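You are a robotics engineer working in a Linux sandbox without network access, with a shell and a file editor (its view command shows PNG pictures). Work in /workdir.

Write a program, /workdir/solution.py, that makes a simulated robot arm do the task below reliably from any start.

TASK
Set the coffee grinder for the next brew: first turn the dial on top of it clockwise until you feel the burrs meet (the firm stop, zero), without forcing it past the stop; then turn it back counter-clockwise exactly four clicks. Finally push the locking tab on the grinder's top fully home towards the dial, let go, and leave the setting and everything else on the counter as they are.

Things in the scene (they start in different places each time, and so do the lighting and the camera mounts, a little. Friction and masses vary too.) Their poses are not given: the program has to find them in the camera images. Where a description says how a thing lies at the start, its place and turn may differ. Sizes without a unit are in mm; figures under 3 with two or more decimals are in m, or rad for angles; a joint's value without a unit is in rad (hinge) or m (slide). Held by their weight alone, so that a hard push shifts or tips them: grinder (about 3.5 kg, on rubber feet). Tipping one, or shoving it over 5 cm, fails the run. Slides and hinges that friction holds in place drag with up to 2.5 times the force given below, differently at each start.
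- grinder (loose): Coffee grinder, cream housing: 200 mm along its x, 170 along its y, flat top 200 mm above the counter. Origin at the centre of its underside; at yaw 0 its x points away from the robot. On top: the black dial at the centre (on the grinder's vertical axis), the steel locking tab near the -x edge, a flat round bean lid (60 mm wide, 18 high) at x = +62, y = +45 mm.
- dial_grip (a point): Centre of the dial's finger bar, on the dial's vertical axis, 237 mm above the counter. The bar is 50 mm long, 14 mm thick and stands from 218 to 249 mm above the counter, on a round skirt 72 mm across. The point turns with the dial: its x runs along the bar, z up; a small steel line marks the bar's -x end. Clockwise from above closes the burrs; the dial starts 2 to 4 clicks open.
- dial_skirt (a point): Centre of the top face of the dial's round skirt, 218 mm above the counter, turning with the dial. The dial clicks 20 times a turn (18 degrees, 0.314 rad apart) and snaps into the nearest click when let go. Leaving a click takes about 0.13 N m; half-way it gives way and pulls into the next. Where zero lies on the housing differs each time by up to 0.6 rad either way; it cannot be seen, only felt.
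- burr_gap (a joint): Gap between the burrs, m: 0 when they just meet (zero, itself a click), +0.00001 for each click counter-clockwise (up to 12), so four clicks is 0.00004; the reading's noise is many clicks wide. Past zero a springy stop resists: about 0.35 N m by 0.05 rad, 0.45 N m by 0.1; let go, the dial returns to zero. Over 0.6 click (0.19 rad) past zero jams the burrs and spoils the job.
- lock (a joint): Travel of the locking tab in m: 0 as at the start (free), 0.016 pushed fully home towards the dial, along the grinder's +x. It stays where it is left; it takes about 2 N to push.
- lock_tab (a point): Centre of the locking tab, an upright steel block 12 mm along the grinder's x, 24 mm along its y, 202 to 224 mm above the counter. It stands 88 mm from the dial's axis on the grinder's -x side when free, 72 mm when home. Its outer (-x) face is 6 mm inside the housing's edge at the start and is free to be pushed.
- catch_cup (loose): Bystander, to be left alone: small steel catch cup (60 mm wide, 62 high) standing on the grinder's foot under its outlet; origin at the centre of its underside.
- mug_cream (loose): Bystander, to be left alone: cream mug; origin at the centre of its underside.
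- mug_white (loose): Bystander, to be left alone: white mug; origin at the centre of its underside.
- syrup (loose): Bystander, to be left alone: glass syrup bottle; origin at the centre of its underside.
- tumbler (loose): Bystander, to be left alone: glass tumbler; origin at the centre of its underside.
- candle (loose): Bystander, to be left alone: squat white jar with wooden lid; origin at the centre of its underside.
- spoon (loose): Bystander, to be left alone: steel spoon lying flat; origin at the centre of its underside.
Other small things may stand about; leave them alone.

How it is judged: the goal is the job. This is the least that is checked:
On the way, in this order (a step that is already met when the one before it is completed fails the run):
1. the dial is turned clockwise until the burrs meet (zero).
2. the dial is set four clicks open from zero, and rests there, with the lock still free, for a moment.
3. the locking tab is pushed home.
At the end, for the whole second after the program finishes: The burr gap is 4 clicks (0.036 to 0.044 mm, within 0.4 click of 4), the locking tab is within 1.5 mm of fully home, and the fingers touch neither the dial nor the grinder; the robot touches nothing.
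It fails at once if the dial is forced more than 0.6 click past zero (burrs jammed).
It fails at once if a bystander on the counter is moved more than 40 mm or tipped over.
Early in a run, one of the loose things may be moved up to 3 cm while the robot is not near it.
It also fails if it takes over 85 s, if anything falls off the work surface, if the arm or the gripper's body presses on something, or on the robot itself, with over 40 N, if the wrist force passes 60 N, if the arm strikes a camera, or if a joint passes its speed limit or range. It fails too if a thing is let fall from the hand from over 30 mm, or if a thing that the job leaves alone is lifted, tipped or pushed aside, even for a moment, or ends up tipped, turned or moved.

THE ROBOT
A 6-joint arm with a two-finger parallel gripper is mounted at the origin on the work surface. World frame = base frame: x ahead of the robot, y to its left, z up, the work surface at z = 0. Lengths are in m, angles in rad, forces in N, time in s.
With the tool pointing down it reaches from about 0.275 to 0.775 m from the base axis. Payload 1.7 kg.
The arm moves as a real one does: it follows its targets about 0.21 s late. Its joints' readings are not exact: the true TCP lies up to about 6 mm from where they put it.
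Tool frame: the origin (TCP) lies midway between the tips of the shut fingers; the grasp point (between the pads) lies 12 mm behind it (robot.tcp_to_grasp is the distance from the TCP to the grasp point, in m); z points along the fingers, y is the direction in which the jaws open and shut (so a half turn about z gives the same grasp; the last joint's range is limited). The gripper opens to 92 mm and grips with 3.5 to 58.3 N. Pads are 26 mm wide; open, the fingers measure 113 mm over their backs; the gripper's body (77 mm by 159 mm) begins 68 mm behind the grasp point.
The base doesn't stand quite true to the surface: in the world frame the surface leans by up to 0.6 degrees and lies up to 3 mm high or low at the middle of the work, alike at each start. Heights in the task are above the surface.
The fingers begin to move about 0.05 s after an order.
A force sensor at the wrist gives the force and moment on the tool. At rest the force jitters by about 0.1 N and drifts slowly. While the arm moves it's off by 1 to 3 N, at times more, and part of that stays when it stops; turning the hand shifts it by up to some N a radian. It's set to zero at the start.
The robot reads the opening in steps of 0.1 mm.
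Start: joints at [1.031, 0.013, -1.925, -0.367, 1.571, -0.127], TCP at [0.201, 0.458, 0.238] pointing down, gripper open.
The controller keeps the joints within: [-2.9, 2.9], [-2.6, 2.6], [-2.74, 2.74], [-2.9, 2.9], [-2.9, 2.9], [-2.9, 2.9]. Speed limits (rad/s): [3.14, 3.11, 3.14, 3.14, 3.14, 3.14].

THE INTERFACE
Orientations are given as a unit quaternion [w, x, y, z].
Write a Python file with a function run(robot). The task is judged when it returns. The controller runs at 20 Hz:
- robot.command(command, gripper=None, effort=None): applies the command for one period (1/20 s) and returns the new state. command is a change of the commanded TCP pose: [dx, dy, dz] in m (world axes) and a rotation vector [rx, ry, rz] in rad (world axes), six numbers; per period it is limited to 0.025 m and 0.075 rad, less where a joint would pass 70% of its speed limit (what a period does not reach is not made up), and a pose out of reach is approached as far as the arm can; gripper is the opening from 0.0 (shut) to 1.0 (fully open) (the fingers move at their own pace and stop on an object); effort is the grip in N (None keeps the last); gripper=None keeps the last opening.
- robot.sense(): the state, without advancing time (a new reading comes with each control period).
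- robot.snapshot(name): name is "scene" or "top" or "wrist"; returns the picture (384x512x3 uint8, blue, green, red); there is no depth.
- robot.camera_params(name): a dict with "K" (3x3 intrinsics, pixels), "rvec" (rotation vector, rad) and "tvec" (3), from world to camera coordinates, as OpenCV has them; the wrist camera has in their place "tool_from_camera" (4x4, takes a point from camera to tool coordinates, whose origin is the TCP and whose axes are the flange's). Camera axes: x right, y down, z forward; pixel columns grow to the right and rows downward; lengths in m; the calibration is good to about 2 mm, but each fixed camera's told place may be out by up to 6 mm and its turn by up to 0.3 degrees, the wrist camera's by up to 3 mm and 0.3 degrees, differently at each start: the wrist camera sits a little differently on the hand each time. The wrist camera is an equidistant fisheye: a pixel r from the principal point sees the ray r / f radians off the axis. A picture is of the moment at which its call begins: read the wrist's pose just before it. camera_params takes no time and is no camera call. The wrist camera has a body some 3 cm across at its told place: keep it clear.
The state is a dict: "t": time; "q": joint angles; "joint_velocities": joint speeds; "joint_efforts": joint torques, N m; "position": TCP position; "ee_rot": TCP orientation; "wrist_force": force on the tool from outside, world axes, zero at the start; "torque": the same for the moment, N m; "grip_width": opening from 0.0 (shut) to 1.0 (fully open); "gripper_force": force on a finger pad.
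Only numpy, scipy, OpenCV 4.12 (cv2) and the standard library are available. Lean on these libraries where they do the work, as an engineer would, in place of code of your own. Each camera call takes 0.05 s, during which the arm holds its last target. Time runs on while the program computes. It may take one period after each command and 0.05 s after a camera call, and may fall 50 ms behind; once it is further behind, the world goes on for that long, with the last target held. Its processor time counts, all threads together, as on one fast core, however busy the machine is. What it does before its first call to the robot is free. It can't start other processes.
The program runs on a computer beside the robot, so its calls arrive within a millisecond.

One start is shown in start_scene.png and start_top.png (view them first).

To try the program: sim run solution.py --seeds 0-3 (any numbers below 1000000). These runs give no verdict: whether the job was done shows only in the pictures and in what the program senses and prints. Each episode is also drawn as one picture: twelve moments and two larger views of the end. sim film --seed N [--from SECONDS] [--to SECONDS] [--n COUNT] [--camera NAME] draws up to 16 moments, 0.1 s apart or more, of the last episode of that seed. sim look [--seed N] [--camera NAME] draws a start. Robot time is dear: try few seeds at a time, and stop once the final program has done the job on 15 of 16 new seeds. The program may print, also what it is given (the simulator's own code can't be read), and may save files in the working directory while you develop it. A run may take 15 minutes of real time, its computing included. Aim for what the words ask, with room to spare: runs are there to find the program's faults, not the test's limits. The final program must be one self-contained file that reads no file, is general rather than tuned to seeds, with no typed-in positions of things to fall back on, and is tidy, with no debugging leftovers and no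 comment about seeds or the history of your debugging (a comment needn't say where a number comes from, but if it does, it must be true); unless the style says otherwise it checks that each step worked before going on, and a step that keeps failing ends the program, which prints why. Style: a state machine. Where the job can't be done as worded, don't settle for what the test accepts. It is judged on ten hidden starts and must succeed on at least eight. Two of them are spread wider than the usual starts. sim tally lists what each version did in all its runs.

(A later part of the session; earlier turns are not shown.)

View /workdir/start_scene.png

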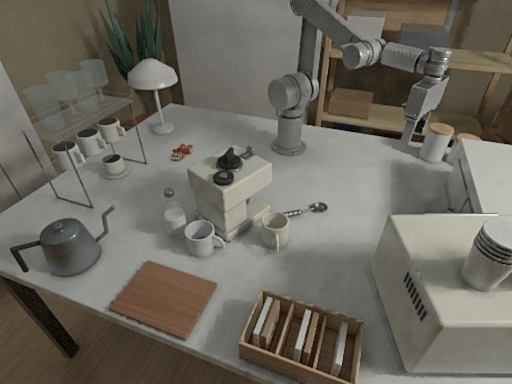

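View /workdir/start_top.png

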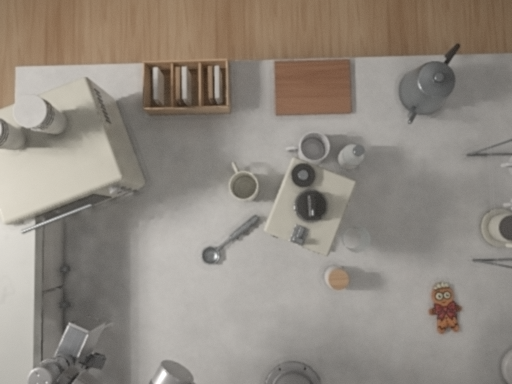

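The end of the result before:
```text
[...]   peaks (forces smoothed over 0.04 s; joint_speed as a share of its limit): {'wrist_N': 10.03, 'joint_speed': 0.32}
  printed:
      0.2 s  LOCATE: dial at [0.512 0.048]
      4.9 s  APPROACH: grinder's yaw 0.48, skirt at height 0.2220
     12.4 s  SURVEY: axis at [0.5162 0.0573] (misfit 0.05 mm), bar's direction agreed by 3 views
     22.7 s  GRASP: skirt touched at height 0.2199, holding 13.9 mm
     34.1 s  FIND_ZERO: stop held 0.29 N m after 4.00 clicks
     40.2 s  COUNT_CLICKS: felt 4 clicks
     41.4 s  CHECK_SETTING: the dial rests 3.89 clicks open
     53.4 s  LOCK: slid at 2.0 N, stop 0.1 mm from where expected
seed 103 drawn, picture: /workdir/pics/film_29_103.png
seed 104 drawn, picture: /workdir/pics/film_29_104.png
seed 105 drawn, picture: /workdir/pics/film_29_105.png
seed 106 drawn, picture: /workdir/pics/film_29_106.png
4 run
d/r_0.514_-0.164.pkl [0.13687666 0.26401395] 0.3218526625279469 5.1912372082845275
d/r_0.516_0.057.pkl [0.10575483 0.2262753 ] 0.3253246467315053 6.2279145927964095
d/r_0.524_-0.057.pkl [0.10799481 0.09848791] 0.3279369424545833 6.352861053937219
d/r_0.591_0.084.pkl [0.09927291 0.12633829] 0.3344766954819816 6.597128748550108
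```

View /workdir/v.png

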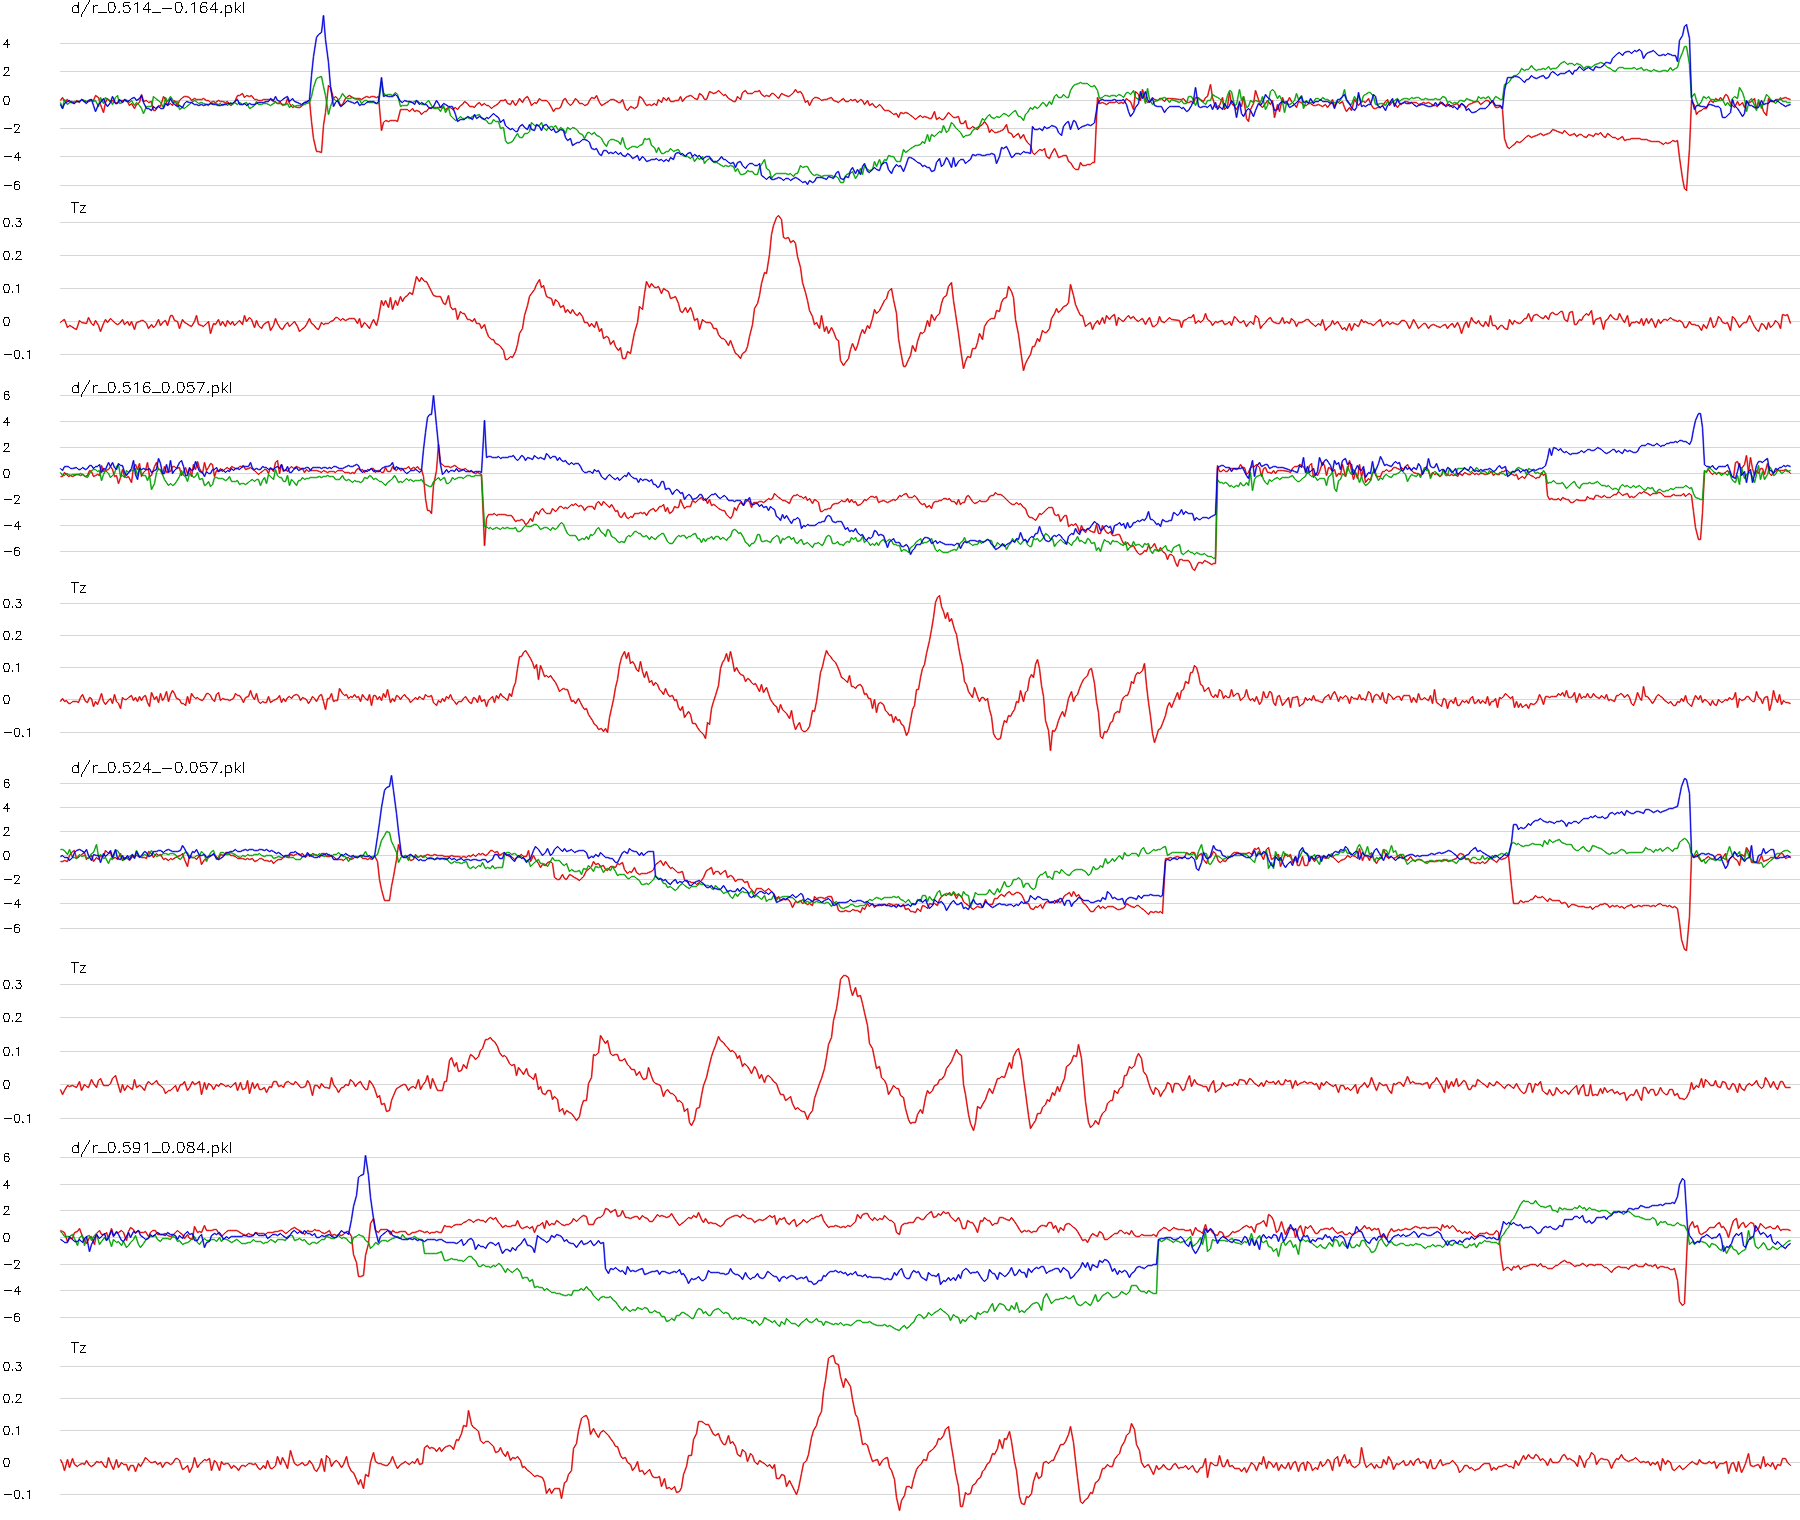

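```bash
cd /workdir; (cat solution.py; cat <<'E'

class Faulty(GrinderJob):
    n=0
    def locate(s):
        r=super().locate(); s.dial_xy=s.dial_xy+[.025,-.025]; return r
    def turn_dial(s,t):
        s.n+=1; require(s.n!=25,'injected'); return super().turn_dial(t)
    def lock(s):
        r=super().lock(); require(s.failures[State.LOCK],'injected'); return r
def run(robot): Faulty(robot).run()
E
) > fault.py; sim run fault.py --seeds 5; sed -n '1,45p;225,420p' solution.py
```

```text
seed 5: ran (77.33 s, 0.07 s of it while the program computed)
  peaks (forces smoothed over 0.04 s; joint_speed as a share of its limit): {'wrist_N': 8.56, 'joint_speed': 0.31}
  printed:
      0.1 s  LOCATE: dial at [0.532 0.074]
      4.9 s  APPROACH: grinder's yaw -0.29, skirt at height 0.2182
     11.2 s  SURVEY: axis at [0.5352 0.0778] (misfit 0.01 mm), bar's direction agreed by 3 views
     18.2 s  GRASP: skirt touched at height 0.2200, holding 14.0 mm
     19.4 s  FIND_ZERO: failed: injected
     22.7 s  APPROACH: grinder's yaw -0.29, skirt at height 0.2191
     29.0 s  SURVEY: axis at [0.5353 0.0778] (misfit 0.04 mm), bar's direction agreed by 3 views
     37.0 s  GRASP: skirt touched at height 0.2200, holding 13.9 mm
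     44.6 s  FIND_ZERO: stop held 0.27 N m after 2.40 clicks
     50.6 s  COUNT_CLICKS: felt 4 clicks
     51.8 s  CHECK_SETTING: the dial rests 3.91 clicks open
     64.3 s  LOCK: failed: injected
     76.0 s  LOCK: slid at 3.2 N, stop 0.2 mm from where expected
seed 5 drawn, picture: /workdir/pics/film_30_5.png
1 run
"""Set a coffee grinder: dial to zero, four clicks open, locking tab home.

A state machine. The overhead camera finds the grinder, the wrist camera centres the hand on
the dial, and the wrist's force sensor finds the dial's height, its stop and the tab's stop.
Units are m, rad, N and s. The tool points down throughout, so a pose is a position and a yaw.
"""
from collections import Counter
from enum import Enum, auto

import cv2
import numpy as np
from scipy.ndimage import gaussian_filter1d
from scipy.optimize import least_squares
from scipy.spatial.transform import Rotation

cv2.setNumThreads(1)

# The grinder. Heights are above the counter, places are in the grinder's frame.
SKIRT_Z = 0.218
SKIRT_RIM, SKIRT_DROP = 0.0355, 0.0025      # visible rim: radius, depth below the skirt's top
LID_RIM, LID_DROP = 0.0295, 0.0075          # the same for the bean lid
LID_XY = np.array([0.062, 0.045])
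BAR_HEIGHT, BAR_THICKNESS = 0.031, 0.014
MARK_RADIUS = 0.017                         # from the dial's axis to the middle of the steel line
TAB_FACE_FREE, TAB_FACE_HOME = -0.094, -0.078
CLICK, CLICKS_WANTED = 2 * np.pi / 20, 4

# The robot.
PERIOD = 0.05
FULL_OPENING, PAD_HALF_WIDTH = 0.092, 0.013
WORKSPACE_CENTRE, WORKSPACE_HALF_SIZE = np.array([0.5, 0.0]), 0.4

# Heights of the fingertips over the skirt.
TRAVEL_HEIGHT, SURVEY_HEIGHT, GRIP_HEIGHT, PUSH_HEIGHT = 0.105, 0.050, 0.006, -0.009

# Handling.
STRADDLE_OPENING, GRIP_FORCE = 0.036, 22.0
TOUCH_FORCE, BUMP_FORCE = 2.5, 12.0
SIDE_LOAD_LIMIT = 20.0              # on the dial while it is turned
CLICK_TORQUE = 0.13                 # to leave a click
STOP_TORQUE = 0.25                  # well above a click's, and met early in the stop's spring
STOP_WINDUP = 0.05                  # how far the hand is past zero at that torque
TAB_STOP_RISE, TAB_FORCE_LIMIT = 2.5, 9.0
MAX_ATTEMPTS, LAST_RETRY_TIME = 3, 72.0

            require(not guarded or np.linalg.norm(self.wrench[:3] - before) < BUMP_FORCE,
                    "the hand bumped into something")

    def rise_to(self, z, settle=0.0):
        self.move(self.target[:2], max(z, self.target[2]), speed=0.15, settle=settle)


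# ---------------------------------------------------------------------------------- the job

class State(Enum):
    LOCATE = auto()
    APPROACH = auto()
    SURVEY = auto()
    GRASP = auto()
    FIND_ZERO = auto()
    COUNT_CLICKS = auto()
    CHECK_SETTING = auto()
    LOCK = auto()
    DONE = auto()
    GAVE_UP = auto()


class GrinderJob:
    """One method per state. Each raises StepFailed if its check does not pass."""

    def __init__(self, robot):
        self.robot, self.arm = robot, Arm(robot)
        self.skirt_z = SKIRT_Z
        self.dial_xy = self.grinder_yaw = self.bar_yaw = self.zero_yaw = None
        self.tab_drag = 0.0
        self.failures = Counter()

    def run(self):
        transitions = {  # state: (action, next on success, next on failure)
            State.LOCATE: (self.locate, State.APPROACH, State.LOCATE),
            State.APPROACH: (self.approach, State.SURVEY, State.APPROACH),
            State.SURVEY: (self.survey, State.GRASP, State.APPROACH),
            State.GRASP: (self.grasp, State.FIND_ZERO, State.APPROACH),
            State.FIND_ZERO: (self.find_zero, State.COUNT_CLICKS, State.APPROACH),
            State.COUNT_CLICKS: (self.count_clicks, State.CHECK_SETTING, State.APPROACH),
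            State.CHECK_SETTING: (self.check_setting, State.LOCK, State.APPROACH),
            State.LOCK: (self.lock, State.DONE, State.LOCK),
        }
        state = State.LOCATE
        while state in transitions:
            action, on_success, on_failure = transitions[state]
            try:
                self.report(state, action())
                state = on_success
            except StepFailed as reason:
                self.report(state, f"failed: {reason}")
                self.failures[state] += 1
                self.withdraw()
                if self.failures[state] < MAX_ATTEMPTS and self.arm.state["t"] < LAST_RETRY_TIME:
                    state = on_failure
                else:
                    state = State.GAVE_UP
                    self.report(state, f"out of attempts or time: {reason}")

    def report(self, state, text):
        print(f"{self.robot.sense()['t']:5.1f} s  {state.name}: {text}")

    def withdraw(self):
        """Let go of whatever is held and lift the hand clear."""
        if BAR_THICKNESS / 2 < self.arm.opening < STRADDLE_OPENING:
            self.arm.set_jaws(STRADDLE_OPENING, wait=0.4)
        self.arm.rise_to(self.skirt_z + TRAVEL_HEIGHT, settle=0.5)

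    def locate(self):
        """Find the grinder from overhead."""
        view = View(self.robot, "top")
        self.dial_xy, lid_xy = find_discs(view, WORKSPACE_CENTRE, WORKSPACE_HALF_SIZE)
        self.grinder_yaw = wrap(bearing(lid_xy - self.dial_xy) - bearing(LID_XY))
        return f"dial at {self.dial_xy.round(3)}"

    def approach(self):
        """Hover over the grinder and find it afresh, since it may have been moved."""
        arm = self.arm
        arm.set_jaws(FULL_OPENING)
        arm.rise_to(SKIRT_Z + TRAVEL_HEIGHT)
        facing_lid = wrap(self.grinder_yaw + bearing(LID_XY) - bearing(self.dial_xy))
        yaw = bearing(self.dial_xy) + np.clip(facing_lid, -2.0, 2.0) + self.retry_turn()
        arm.move(self.dial_xy, SKIRT_Z + TRAVEL_HEIGHT, yaw)
        view = View(self.robot, "wrist")
        dial_xy, lid_xy = find_discs(view, self.dial_xy, 0.14)
        dial_xy, radius = fit_rim(view, dial_xy, SKIRT_RIM, SKIRT_Z - SKIRT_DROP)
        distance = view.origin[2] - (SKIRT_Z - SKIRT_DROP)
        self.skirt_z = SKIRT_Z + distance * (1 - SKIRT_RIM / radius)    # from its apparent size
        self.dial_xy, _ = fit_rim(view, dial_xy, SKIRT_RIM, self.skirt_z - SKIRT_DROP)
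        lid_xy, _ = fit_rim(view, lid_xy, LID_RIM, self.skirt_z - LID_DROP)
        self.grinder_yaw = wrap(bearing(lid_xy - self.dial_xy) - bearing(LID_XY))
        return f"grinder's yaw {self.grinder_yaw:.2f}, skirt at height {self.skirt_z:.4f}"

    def retry_turn(self):
        """A little extra yaw after each failure, so that a retry sees different glare and shade."""
        return 0.4 * np.sin(2.0 * sum(self.failures.values()))

    def look_at_dial(self):
        """The dial's centre and the bearing of its mark, as the wrist camera sees them now."""
        view = View(self.robot, "wrist")
        centre, _ = fit_rim(view, self.dial_xy, SKIRT_RIM, self.skirt_z - SKIRT_DROP)
        return centre, find_mark(view, centre, self.skirt_z + BAR_HEIGHT)

    def survey(self):
        """Measure the dial's axis and its bar from three sides.

        The error in the camera's told mount turns with the hand, so it can be solved for.
        """
        arm = self.arm
        design, centres, marks = [], [], []
        for turn in (-0.7, 0.3, 1.3):
            yaw = bearing(self.dial_xy) + turn + self.retry_turn()
            arm.move(self.dial_xy, self.skirt_z + SURVEY_HEIGHT, yaw, speed=0.1, guarded=True)
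            centre, mark = self.look_at_dial()
            design.append(np.c_[np.eye(2), tool_rotation(arm.state).as_matrix()[:2, :2]])
            centres.append(centre)
            marks.append(mark)

        design, centres = np.vstack(design), np.hstack(centres)
        solution = np.linalg.lstsq(design, centres, rcond=None)[0]
        misfit = np.abs(design @ solution - centres).max()
        require(misfit < 0.0005, "the views disagree on the dial's centre")
        differences = wrap(np.subtract.outer(marks, marks))
        best = np.abs(differences).sum(axis=0).argmin()
        agreeing = differences[np.abs(differences[:, best]) < 0.15, best]
        require(len(agreeing) >= 2, "the views disagree on the bar's direction")
        self.dial_xy, self.bar_yaw = solution[:2], marks[best] + agreeing.mean()
        return (f"axis at {self.dial_xy.round(4)} (misfit {misfit * 1000:.2f} mm), "
                f"bar's direction agreed by {len(agreeing)} views")

    def grasp(self):
        """Straddle the bar, touch the skirt to learn its height, lift a little and grip."""
        arm = self.arm
        mid_range = bearing(self.dial_xy) + CLICK   # leaves the last joint room both ways
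        yaw = mid_range + wrap(self.bar_yaw - mid_range, np.pi)
        arm.move(self.dial_xy, self.skirt_z + SURVEY_HEIGHT, yaw, settle=0.1)
        arm.set_jaws(STRADDLE_OPENING, wait=0.3)
        arm.move(self.dial_xy, self.skirt_z + 0.010, speed=0.05, guarded=True)
        arm.tare()
        while arm.wrench[2] < TOUCH_FORCE:
            require(arm.position[2] > self.skirt_z - 0.010, "the fingers did not find the skirt")
            arm.step([0, 0, -0.006 * PERIOD])
        self.skirt_z = arm.position[2]
        arm.step([0, 0, 0.004])
        arm.move(self.dial_xy, self.skirt_z + GRIP_HEIGHT)
        arm.tare()
        arm.set_jaws(0.0, wait=0.5, force=8.0)      # softly first, while the bar lines up
        arm.set_jaws(0.0, wait=0.1)
        require(abs(arm.opening - BAR_THICKNESS) < 0.002, "the bar is not between the fingers")
        return f"skirt touched at height {self.skirt_z:.4f}, holding {arm.opening * 1000:.1f} mm"

    def turn_dial(self, turn):
        """Turn the dial for one period. Returns its torque on the hand, counter-clockwise."""
        arm = self.arm
        arm.step(turn=turn)
        require(abs(arm.opening - BAR_THICKNESS) < 0.003, "the bar slipped in the fingers")
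        require(np.linalg.norm(arm.wrench[:2]) < SIDE_LOAD_LIMIT, "the dial binds sideways")
        return arm.wrench[5]

    def find_zero(self):
        """Turn clockwise until the torque passes what a click takes and stays there."""
        arm = self.arm
        start = arm.target_yaw
        while True:
            require(start - arm.target_yaw < 5.5 * CLICK, "no stop was felt")
            if self.turn_dial(-0.13 * PERIOD) > STOP_TORQUE:
                arm.step(turn=wrap(arm.yaw - arm.target_yaw))   # cancel the turn still to come
                torque = arm.hold(0.3)[5]
                if torque > 0.8 * STOP_TORQUE:
                    break
        self.zero_yaw = arm.target_yaw + STOP_WINDUP
        arm.move(arm.target[:2], arm.target[2], self.zero_yaw)
        return f"stop held {torque:.2f} N m after {(start - self.zero_yaw) / CLICK:.2f} clicks"

    def count_clicks(self):
        """Open the dial by the wanted clicks, feeling each one resist and then pull in."""
        periods = CLICKS_WANTED * 25
        turns = np.r_[np.full(periods, CLICKS_WANTED * CLICK / periods), np.zeros(10)]
        torques = gaussian_filter1d([self.turn_dial(turn) for turn in turns], 1.0)
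        self.arm.set_jaws(STRADDLE_OPENING, wait=0.5)
        swing = torques - torques.mean()
        resisting = swing[np.abs(swing) > CLICK_TORQUE / 3] < 0
        felt = np.count_nonzero(resisting[:-1] & ~resisting[1:])
        require(felt == CLICKS_WANTED, f"felt {felt} clicks")
        return f"felt {felt} clicks"

    def check_setting(self):
        """See where the dial has come to rest."""
        self.arm.rise_to(self.skirt_z + SURVEY_HEIGHT)
        self.arm.set_jaws(FULL_OPENING, wait=0.6)
        _, mark = self.look_at_dial()
        clicks = (mark - self.zero_yaw) % np.pi / CLICK
        require(abs(clicks - CLICKS_WANTED) < 0.5, f"the dial rests {clicks:.2f} clicks open")
        return f"the dial rests {clicks:.2f} clicks open"

    def lock(self):
```

```bash
cd /workdir; md5sum solution.py; sim run solution.py --seeds 2000-2003; sim run solution.py --seeds 2004-2007
```

```text
4aa99ce1e59a74a9af65105421cc354a  solution.py
seed 2000: ran (55.79 s, 0.59 s of it while the program computed)
  peaks (forces smoothed over 0.04 s; joint_speed as a share of its limit): {'wrist_N': 9.21, 'joint_speed': 0.32}
  printed:
      0.5 s  LOCATE: dial at [0.526 0.01 ]
      5.5 s  APPROACH: grinder's yaw 0.39, skirt at height 0.2222
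     13.1 s  SURVEY: axis at [0.5252 0.0142] (misfit 0.04 mm), bar's direction agreed by 3 views
     23.6 s  GRASP: skirt touched at height 0.2203, holding 13.9 mm
     34.9 s  FIND_ZERO: stop held 0.31 N m after 3.94 clicks
     41.0 s  COUNT_CLICKS: felt 4 clicks
     42.1 s  CHECK_SETTING: the dial rests 3.90 clicks open
     54.5 s  LOCK: slid at 3.5 N, stop 0.1 mm from where expected
seed 2001: ran (55.12 s, 0.62 s of it while the program computed)
  peaks (forces smoothed over 0.04 s; joint_speed as a share of its limit): {'wrist_N': 9.23, 'joint_speed': 0.32}
  printed:
      0.5 s  LOCATE: dial at [0.558 0.108]
      5.2 s  APPROACH: grinder's yaw 0.49, skirt at height 0.2204
     12.7 s  SURVEY: axis at [0.5587 0.1086] (misfit 0.02 mm), bar's direction agreed by 3 views
     22.9 s  GRASP: skirt touched at height 0.2201, holding 13.9 mm
     34.4 s  FIND_ZERO: stop held 0.27 N m after 4.00 clicks
     40.4 s  COUNT_CLICKS: felt 4 clicks
     41.6 s  CHECK_SETTING: the dial rests 3.95 clicks open
     53.8 s  LOCK: slid at 1.8 N, stop 0.1 mm from where expected
seed 2002: ran (50.07 s, 0.62 s of it while the program computed)
  peaks (forces smoothed over 0.04 s; joint_speed as a share of its limit): {'wrist_N': 8.85, 'joint_speed': 0.3}
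  printed:
      0.5 s  LOCATE: dial at [0.546 0.114]
      5.1 s  APPROACH: grinder's yaw 0.76, skirt at height 0.2215
     13.0 s  SURVEY: axis at [0.5455 0.1148] (misfit 0.16 mm), bar's direction agreed by 3 views
     20.3 s  GRASP: skirt touched at height 0.2199, holding 13.9 mm
     29.2 s  FIND_ZERO: stop held 0.30 N m after 2.92 clicks
     35.2 s  COUNT_CLICKS: felt 4 clicks
     36.4 s  CHECK_SETTING: the dial rests 4.00 clicks open
     48.8 s  LOCK: slid at 2.2 N, stop 0.2 mm from where expected
seed 2003: ran (51.86 s, 0.51 s of it while the program computed)
  peaks (forces smoothed over 0.04 s; joint_speed as a share of its limit): {'wrist_N': 8.28, 'joint_speed': 0.29}
  printed:
      0.4 s  LOCATE: dial at [0.504 0.05 ]
      5.2 s  APPROACH: grinder's yaw 0.14, skirt at height 0.2177
     12.2 s  SURVEY: axis at [0.5097 0.0512] (misfit 0.03 mm), bar's direction agreed by 3 views
     19.1 s  GRASP: skirt touched at height 0.2199, holding 13.9 mm
     30.4 s  FIND_ZERO: stop held 0.32 N m after 3.96 clicks
     36.5 s  COUNT_CLICKS: felt 4 clicks
     37.6 s  CHECK_SETTING: the dial rests 4.02 clicks open
     50.6 s  LOCK: slid at 3.4 N, stop 0.3 mm from where expected
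seed 2000 drawn, picture: /workdir/pics/film_34_2000.png
seed 2001 drawn, picture: /workdir/pics/film_34_2001.png
seed 2002 drawn, picture: /workdir/pics/film_34_2002.png
seed 2003 drawn, picture: /workdir/pics/film_34_2003.png
4 run
seed 2004: ran (47.98 s, 0.23 s of it while the program computed)
  peaks (forces smoothed over 0.04 s; joint_speed as a share of its limit): {'wrist_N': 7.54, 'joint_speed': 0.3}
  printed:
      0.2 s  LOCATE: dial at [0.52  0.014]
      5.1 s  APPROACH: grinder's yaw -0.18, skirt at height 0.2178
     11.7 s  SURVEY: axis at [0.5223 0.0159] (misfit 0.04 mm), bar's direction agreed by 3 views
     18.5 s  GRASP: skirt touched at height 0.2203, holding 14.0 mm
     27.3 s  FIND_ZERO: stop held 0.29 N m after 2.90 clicks
     33.3 s  COUNT_CLICKS: felt 4 clicks
     34.5 s  CHECK_SETTING: the dial rests 3.81 clicks open
     46.7 s  LOCK: slid at 2.8 N, stop 0.1 mm from where expected
seed 2005: ran (50.21 s, 0.16 s of it while the program computed)
  peaks (forces smoothed over 0.04 s; joint_speed as a share of its limit): {'wrist_N': 8.42, 'joint_speed': 0.31}
  printed:
      0.2 s  LOCATE: dial at [0.504 0.036]
      4.9 s  APPROACH: grinder's yaw -0.36, skirt at height 0.2196
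     11.1 s  SURVEY: axis at [0.5058 0.038 ] (misfit 0.04 mm), bar's direction agreed by 3 views
     19.1 s  GRASP: skirt touched at height 0.2200, holding 14.0 mm
     30.4 s  FIND_ZERO: stop held 0.32 N m after 3.91 clicks
     36.4 s  COUNT_CLICKS: felt 4 clicks
     37.6 s  CHECK_SETTING: the dial rests 3.92 clicks open
     48.9 s  LOCK: slid at 3.0 N, stop 0.2 mm from where expected
seed 2006: ran (48.39 s, 0.24 s of it while the program computed)
  peaks (forces smoothed over 0.04 s; joint_speed as a share of its limit): {'wrist_N': 9.44, 'joint_speed': 0.3}
  printed:
      0.2 s  LOCATE: dial at [0.532 0.112]
      4.7 s  APPROACH: grinder's yaw -0.02, skirt at height 0.2202
     11.2 s  SURVEY: axis at [0.5281 0.1183] (misfit 0.06 mm), bar's direction agreed by 3 views
     18.0 s  GRASP: skirt touched at height 0.2197, holding 13.9 mm
     27.0 s  FIND_ZERO: stop held 0.29 N m after 2.96 clicks
     33.0 s  COUNT_CLICKS: felt 4 clicks
     34.2 s  CHECK_SETTING: the dial rests 3.97 clicks open
     47.1 s  LOCK: slid at 2.4 N, stop 0.3 mm from where expected
seed 2007: ran (48.06 s, 0.21 s of it while the program computed)
  peaks (forces smoothed over 0.04 s; joint_speed as a share of its limit): {'wrist_N': 7.14, 'joint_speed': 0.3}
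  printed:
      0.2 s  LOCATE: dial at [0.552 0.154]
      4.6 s  APPROACH: grinder's yaw 0.11, skirt at height 0.2186
     11.3 s  SURVEY: axis at [0.5511 0.1566] (misfit 0.04 mm), bar's direction agreed by 3 views
     17.9 s  GRASP: skirt touched at height 0.2197, holding 14.0 mm
     26.8 s  FIND_ZERO: stop held 0.32 N m after 2.92 clicks
     32.8 s  COUNT_CLICKS: felt 4 clicks
     34.0 s  CHECK_SETTING: the dial rests 3.94 clicks open
     46.8 s  LOCK: slid at 2.4 N, stop 0.2 mm from where expected
seed 2004 drawn, picture: /workdir/pics/film_38_2004.png
seed 2005 drawn, picture: /workdir/pics/film_38_2005.png
seed 2006 drawn, picture: /workdir/pics/film_38_2006.png
seed 2007 drawn, picture: /workdir/pics/film_38_2007.png
4 run
```

```bash
cd /workdir; sim run solution.py --seeds 2008-2011; sim run solution.py --seeds 2012-2015
python3 - <<'E'
import cv2,glob,numpy as np
W=[];T=[]
for k in range(2000,2016):
    im=cv2.imread(glob.glob(f'pics/film_*_{k}.png')[0])
    w=im[675:1000,130:500].copy(); cv2.putText(w,str(k),(5,310),0,.7,(0,0,255),2); W.append(w)
    T.append(cv2.resize(im[675:,600:],(480,360)))
g=lambda L:np.vstack([np.hstack(L[i:i+4]) for i in range(0,16,4)])
cv2.imwrite('v.png',g(W)); cv2.imwrite('w.png',g(T))
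E
```

View /workdir/v.png

View /workdir/w.png

```text
seed 2008: ran (48.76 s, 0.26 s of it while the program computed)
  peaks (forces smoothed over 0.04 s; joint_speed as a share of its limit): {'wrist_N': 8.79, 'joint_speed': 0.3}
  printed:
      0.2 s  LOCATE: dial at [0.512 0.07 ]
      4.8 s  APPROACH: grinder's yaw 0.24, skirt at height 0.2207
     11.9 s  SURVEY: axis at [0.5177 0.0776] (misfit 0.05 mm), bar's direction agreed by 3 views
     18.8 s  GRASP: skirt touched at height 0.2198, holding 14.0 mm
     27.6 s  FIND_ZERO: stop held 0.31 N m after 2.92 clicks
     33.7 s  COUNT_CLICKS: felt 4 clicks
     34.8 s  CHECK_SETTING: the dial rests 3.94 clicks open
     47.5 s  LOCK: slid at 3.6 N, stop 0.2 mm from where expected
seed 2009: ran (48.21 s, 0.21 s of it while the program computed)
  peaks (forces smoothed over 0.04 s; joint_speed as a share of its limit): {'wrist_N': 9.83, 'joint_speed': 0.31}
  printed:
      0.1 s  LOCATE: dial at [0.516 0.134]
      4.5 s  APPROACH: grinder's yaw -0.08, skirt at height 0.2208
     11.0 s  SURVEY: axis at [0.5223 0.1337] (misfit 0.02 mm), bar's direction agreed by 3 views
     18.7 s  GRASP: skirt touched at height 0.2196, holding 14.0 mm
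     27.6 s  FIND_ZERO: stop held 0.31 N m after 2.92 clicks
     33.6 s  COUNT_CLICKS: felt 4 clicks
     34.8 s  CHECK_SETTING: the dial rests 3.90 clicks open
     46.9 s  LOCK: slid at 2.9 N, stop 0.2 mm from where expected
seed 2010: ran (48.46 s, 0.21 s of it while the program computed)
  peaks (forces smoothed over 0.04 s; joint_speed as a share of its limit): {'wrist_N': 7.4, 'joint_speed': 0.29}
  printed:
      0.2 s  LOCATE: dial at [0.522 0.094]
      4.7 s  APPROACH: grinder's yaw 0.05, skirt at height 0.2196
     11.5 s  SURVEY: axis at [0.5319 0.0954] (misfit 0.06 mm), bar's direction agreed by 3 views
     18.2 s  GRASP: skirt touched at height 0.2199, holding 13.9 mm
     27.2 s  FIND_ZERO: stop held 0.34 N m after 2.98 clicks
     33.2 s  COUNT_CLICKS: felt 4 clicks
     34.4 s  CHECK_SETTING: the dial rests 3.99 clicks open
     47.2 s  LOCK: slid at 2.4 N, stop 0.2 mm from where expected
seed 2011: ran (50.89 s, 0.29 s of it while the program computed)
  peaks (forces smoothed over 0.04 s; joint_speed as a share of its limit): {'wrist_N': 6.59, 'joint_speed': 0.3}
  printed:
      0.2 s  LOCATE: dial at [0.598 0.06 ]
      5.2 s  APPROACH: grinder's yaw 0.59, skirt at height 0.2207
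     12.9 s  SURVEY: axis at [0.5977 0.0673] (misfit 0.02 mm), bar's direction agreed by 3 views
     19.6 s  GRASP: skirt touched at height 0.2208, holding 13.9 mm
     30.9 s  FIND_ZERO: stop held 0.32 N m after 3.94 clicks
     37.0 s  COUNT_CLICKS: felt 4 clicks
     38.1 s  CHECK_SETTING: the dial rests 3.83 clicks open
     49.6 s  LOCK: slid at 2.3 N, stop 0.1 mm from where expected
seed 2008 drawn, picture: /workdir/pics/film_42_2008.png
seed 2009 drawn, picture: /workdir/pics/film_42_2009.png
seed 2010 drawn, picture: /workdir/pics/film_42_2010.png
seed 2011 drawn, picture: /workdir/pics/film_42_2011.png
4 run
seed 2012: ran (48.9 s, 0.2 s of it while the program computed)
  peaks (forces smoothed over 0.04 s; joint_speed as a share of its limit): {'wrist_N': 7.96, 'joint_speed': 0.31}
  printed:
      0.1 s  LOCATE: dial at [0.59  0.086]
      5.0 s  APPROACH: grinder's yaw -0.32, skirt at height 0.2223
     11.2 s  SURVEY: axis at [0.5941 0.0945] (misfit 0.01 mm), bar's direction agreed by 3 views
     18.4 s  GRASP: skirt touched at height 0.2206, holding 13.9 mm
     27.2 s  FIND_ZERO: stop held 0.33 N m after 2.94 clicks
     33.3 s  COUNT_CLICKS: felt 4 clicks
     34.5 s  CHECK_SETTING: the dial rests 3.96 clicks open
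     47.6 s  LOCK: slid at 2.8 N, stop 0.2 mm from where expected
seed 2013: ran (53.27 s, 0.22 s of it while the program computed)
  peaks (forces smoothed over 0.04 s; joint_speed as a share of its limit): {'wrist_N': 9.77, 'joint_speed': 0.33}
  printed:
      0.1 s  LOCATE: dial at [0.566 0.03 ]
      5.2 s  APPROACH: grinder's yaw 0.91, skirt at height 0.2201
     13.5 s  SURVEY: axis at [0.569  0.0379] (misfit 0.02 mm), bar's direction agreed by 3 views
     23.4 s  GRASP: skirt touched at height 0.2206, holding 13.9 mm
     32.4 s  FIND_ZERO: stop held 0.31 N m after 3.00 clicks
     38.5 s  COUNT_CLICKS: felt 4 clicks
     39.6 s  CHECK_SETTING: the dial rests 4.03 clicks open
     52.0 s  LOCK: slid at 3.1 N, stop 0.0 mm from where expected
seed 2014: ran (54.44 s, 0.19 s of it while the program computed)
  peaks (forces smoothed over 0.04 s; joint_speed as a share of its limit): {'wrist_N': 7.71, 'joint_speed': 0.31}
  printed:
      0.1 s  LOCATE: dial at [0.552 0.012]
      5.2 s  APPROACH: grinder's yaw 0.30, skirt at height 0.2175
     12.6 s  SURVEY: axis at [0.5563 0.0196] (misfit 0.03 mm), bar's direction agreed by 3 views
     22.3 s  GRASP: skirt touched at height 0.2206, holding 13.9 mm
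     33.7 s  FIND_ZERO: stop held 0.29 N m after 3.98 clicks
     39.7 s  COUNT_CLICKS: felt 4 clicks
     40.9 s  CHECK_SETTING: the dial rests 3.95 clicks open
     53.1 s  LOCK: slid at 2.3 N, stop 0.2 mm from where expected
seed 2015: ran (51.32 s, 0.22 s of it while the program computed)
  peaks (forces smoothed over 0.04 s; joint_speed as a share of its limit): {'wrist_N': 8.27, 'joint_speed': 0.29}
  printed:
      0.2 s  LOCATE: dial at [ 0.562 -0.004]
      5.3 s  APPROACH: grinder's yaw -0.11, skirt at height 0.2213
     12.1 s  SURVEY: axis at [ 5.626e-01 -2.000e-04] (misfit 0.01 mm), bar's direction agreed by 3 views
     19.0 s  GRASP: skirt touched at height 0.2208, holding 13.9 mm
     30.3 s  FIND_ZERO: stop held 0.31 N m after 3.94 clicks
     36.3 s  COUNT_CLICKS: felt 4 clicks
     37.5 s  CHECK_SETTING: the dial rests 3.96 clicks open
     50.0 s  LOCK: slid at 3.6 N, stop 0.2 mm from where expected
seed 2012 drawn, picture: /workdir/pics/film_46_2012.png
seed 2013 drawn, picture: /workdir/pics/film_46_2013.png
seed 2014 drawn, picture: /workdir/pics/film_46_2014.png
seed 2015 drawn, picture: /workdir/pics/film_46_2015.png
4 run
```

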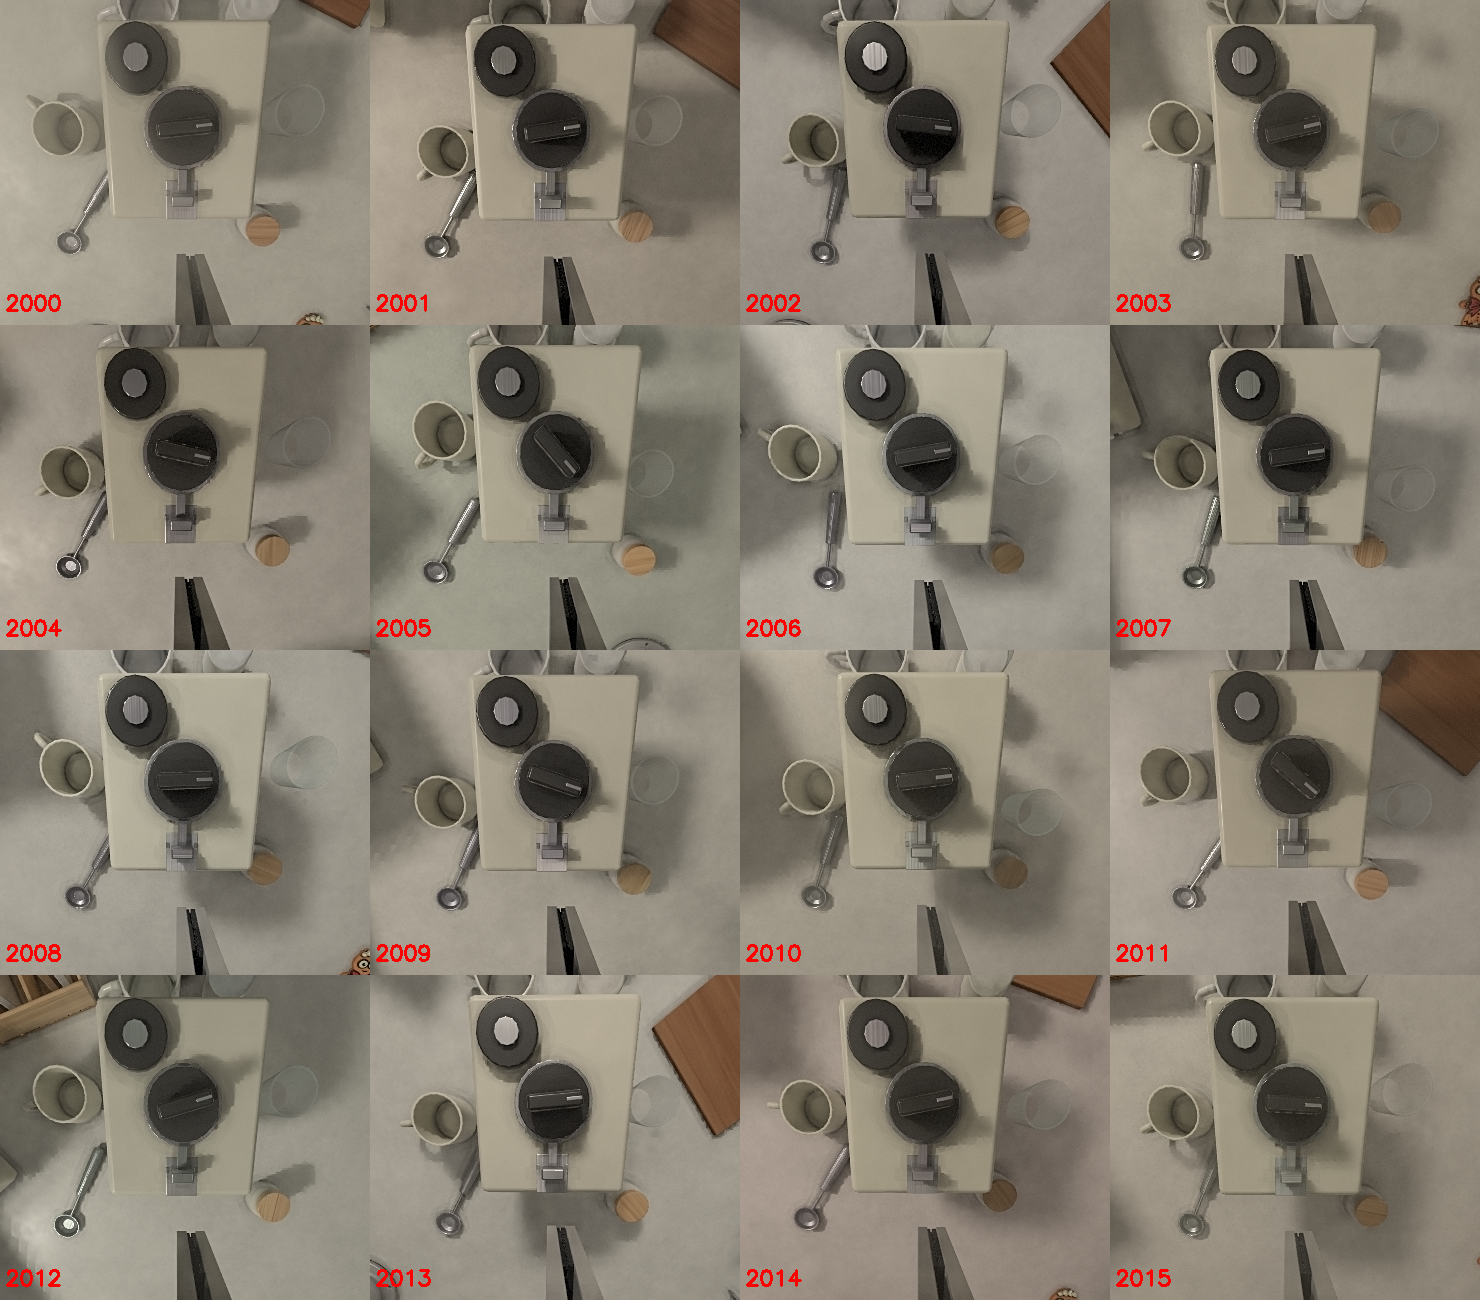

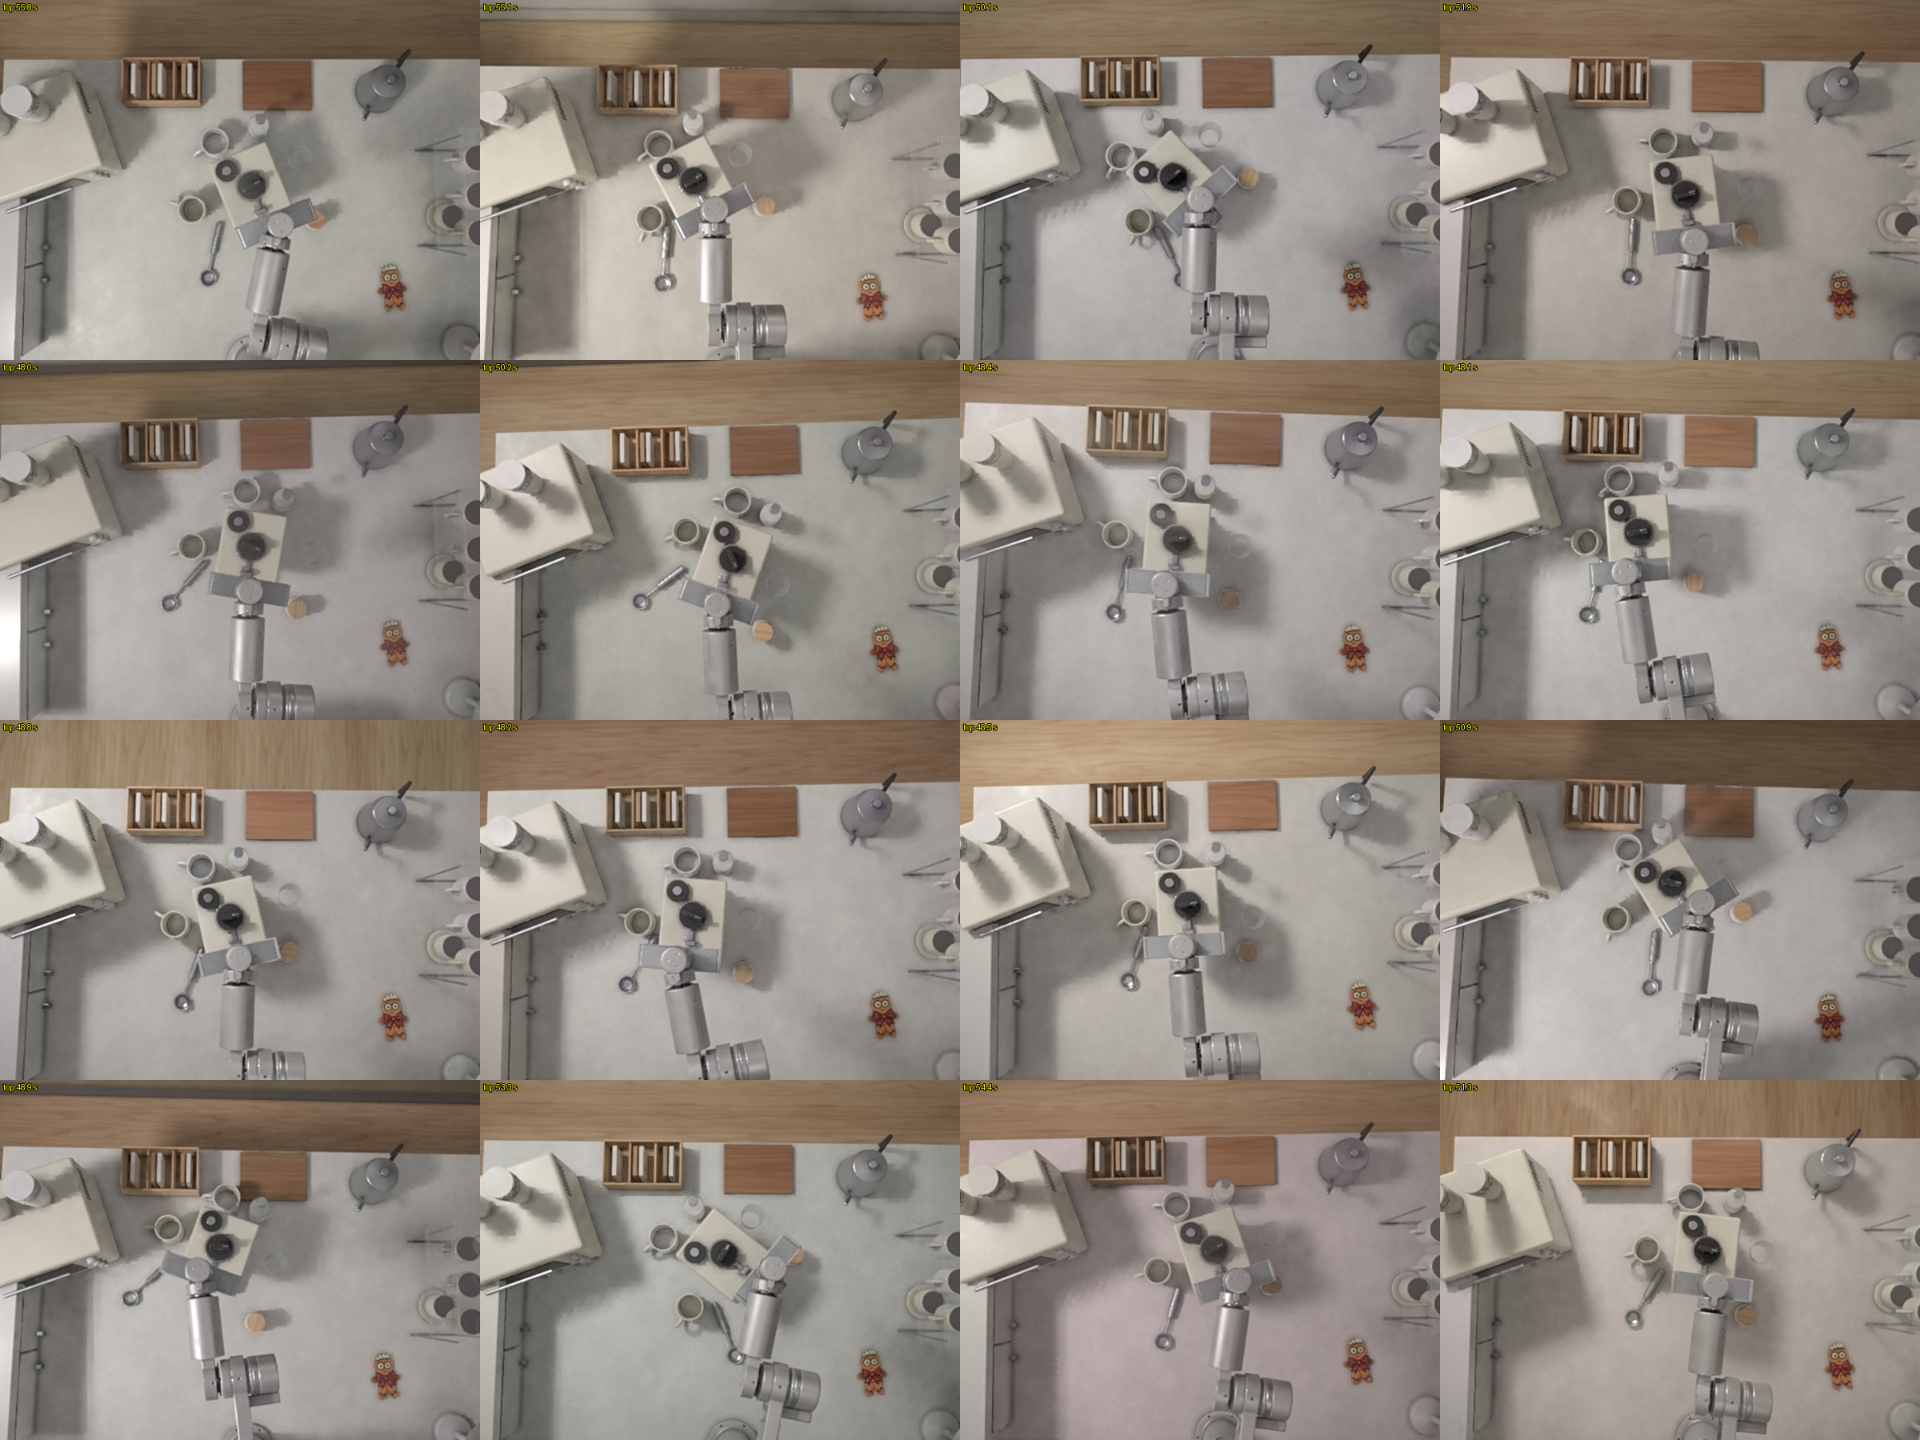

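```bash
cd /workdir; md5sum solution.py; sim tally; rm -rf d old __pycache__ t?.py v?.py pl.py lib0.py vis.py probe?.py dev.py devtail.py fault.py v.png w.png; ls; sed -n '/def lock/,$p' solution.py
```

```text
4aa99ce1e59a74a9af65105421cc354a  solution.py
version 1, probe0.py: 8 runs, on seeds 0-7; peak wrist force 0 N, highest fall 0 mm, largest shift of a thing to be left alone 0 mm
version 2, probe1.py: 3 runs, on seeds 0-2; peak wrist force 1 N, highest fall 0 mm, largest shift of a thing to be left alone 0 mm
version 3, probe2.py: 2 runs, on seeds 0-1; peak wrist force 16 N, highest fall 0 mm, largest shift of a thing to be left alone 0 mm
version 4, dev.py: 4 runs, on seeds 1-4; peak wrist force 13 N, highest fall 0 mm, largest shift of a thing to be left alone 0 mm
version 5, solution.py: 4 runs, on seeds 100-103; peak wrist force 16 N, highest fall 0 mm, largest shift of a thing to be left alone 0 mm
version 6, dev.py: 1 runs, on seeds 103; peak wrist force 16 N, highest fall 0 mm, largest shift of a thing to be left alone 0 mm
version 7, dev.py: 3 runs, on seeds 103-105; peak wrist force 16 N, highest fall 0 mm, largest shift of a thing to be left alone 0 mm
version 8, dev.py: 4 runs, on seeds 103-106; peak wrist force 10 N, highest fall 0 mm, largest shift of a thing to be left alone 0 mm
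version 9, fault.py: 1 runs, on seeds 5; peak wrist force 9 N, highest fall 0 mm, largest shift of a thing to be left alone 0 mm
version 10, solution.py as it stands: 16 runs, on seeds 2000-2015; peak wrist force 10 N, highest fall 0 mm, largest shift of a thing to be left alone 0 mm
pics
solution.py
start_scene.png
start_top.png
    def lock(self):
        """Push the tab with the edge of the shut fingers until it meets its stop."""
        arm = self.arm
        forward = unit(self.grinder_yaw)
        free, home = TAB_FACE_FREE - PAD_HALF_WIDTH, TAB_FACE_HOME - PAD_HALF_WIDTH
        start = self.dial_xy + (free - 0.008) * forward
        yaw = bearing(start) + wrap(self.grinder_yaw - bearing(start), np.pi)
        arm.move(start, self.skirt_z + SURVEY_HEIGHT, yaw, speed=0.15, settle=0.0)
        arm.set_jaws(0.0, wait=0.3)
        arm.move(start, self.skirt_z + PUSH_HEIGHT, speed=0.06, guarded=True)
        arm.tare()

        def remaining():
            return home - (arm.position[:2] - self.dial_xy) @ forward

        def push(speed):
            arm.step(np.r_[forward * speed * PERIOD, 0])
            return -arm.wrench[:2] @ forward

        forces = [0.0]
        while remaining() > 0.003 and forces[-1] < TAB_FORCE_LIMIT:
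            forces.append(push(0.006))
        self.tab_drag = max(self.tab_drag, np.median(forces[-15:]))
        stop_force = min(self.tab_drag + TAB_STOP_RISE, TAB_FORCE_LIMIT)
        while remaining() > -0.003 and forces[-1] < stop_force:
            forces.append(push(0.0015))
        short = remaining()
        arm.step(np.r_[-0.005 * forward, 0])
        arm.move(arm.target[:2] - 0.005 * forward, arm.target[2], settle=0.2)
        require(short > -0.003, "the tab's stop was not felt")
        require(short < 0.001, f"the tab stopped {short * 1000:.1f} mm short of home")
        self.withdraw()
        return f"slid at {self.tab_drag:.1f} N, stop {abs(short) * 1000:.1f} mm from where expected"


def run(robot):
    GrinderJob(robot).run()
```

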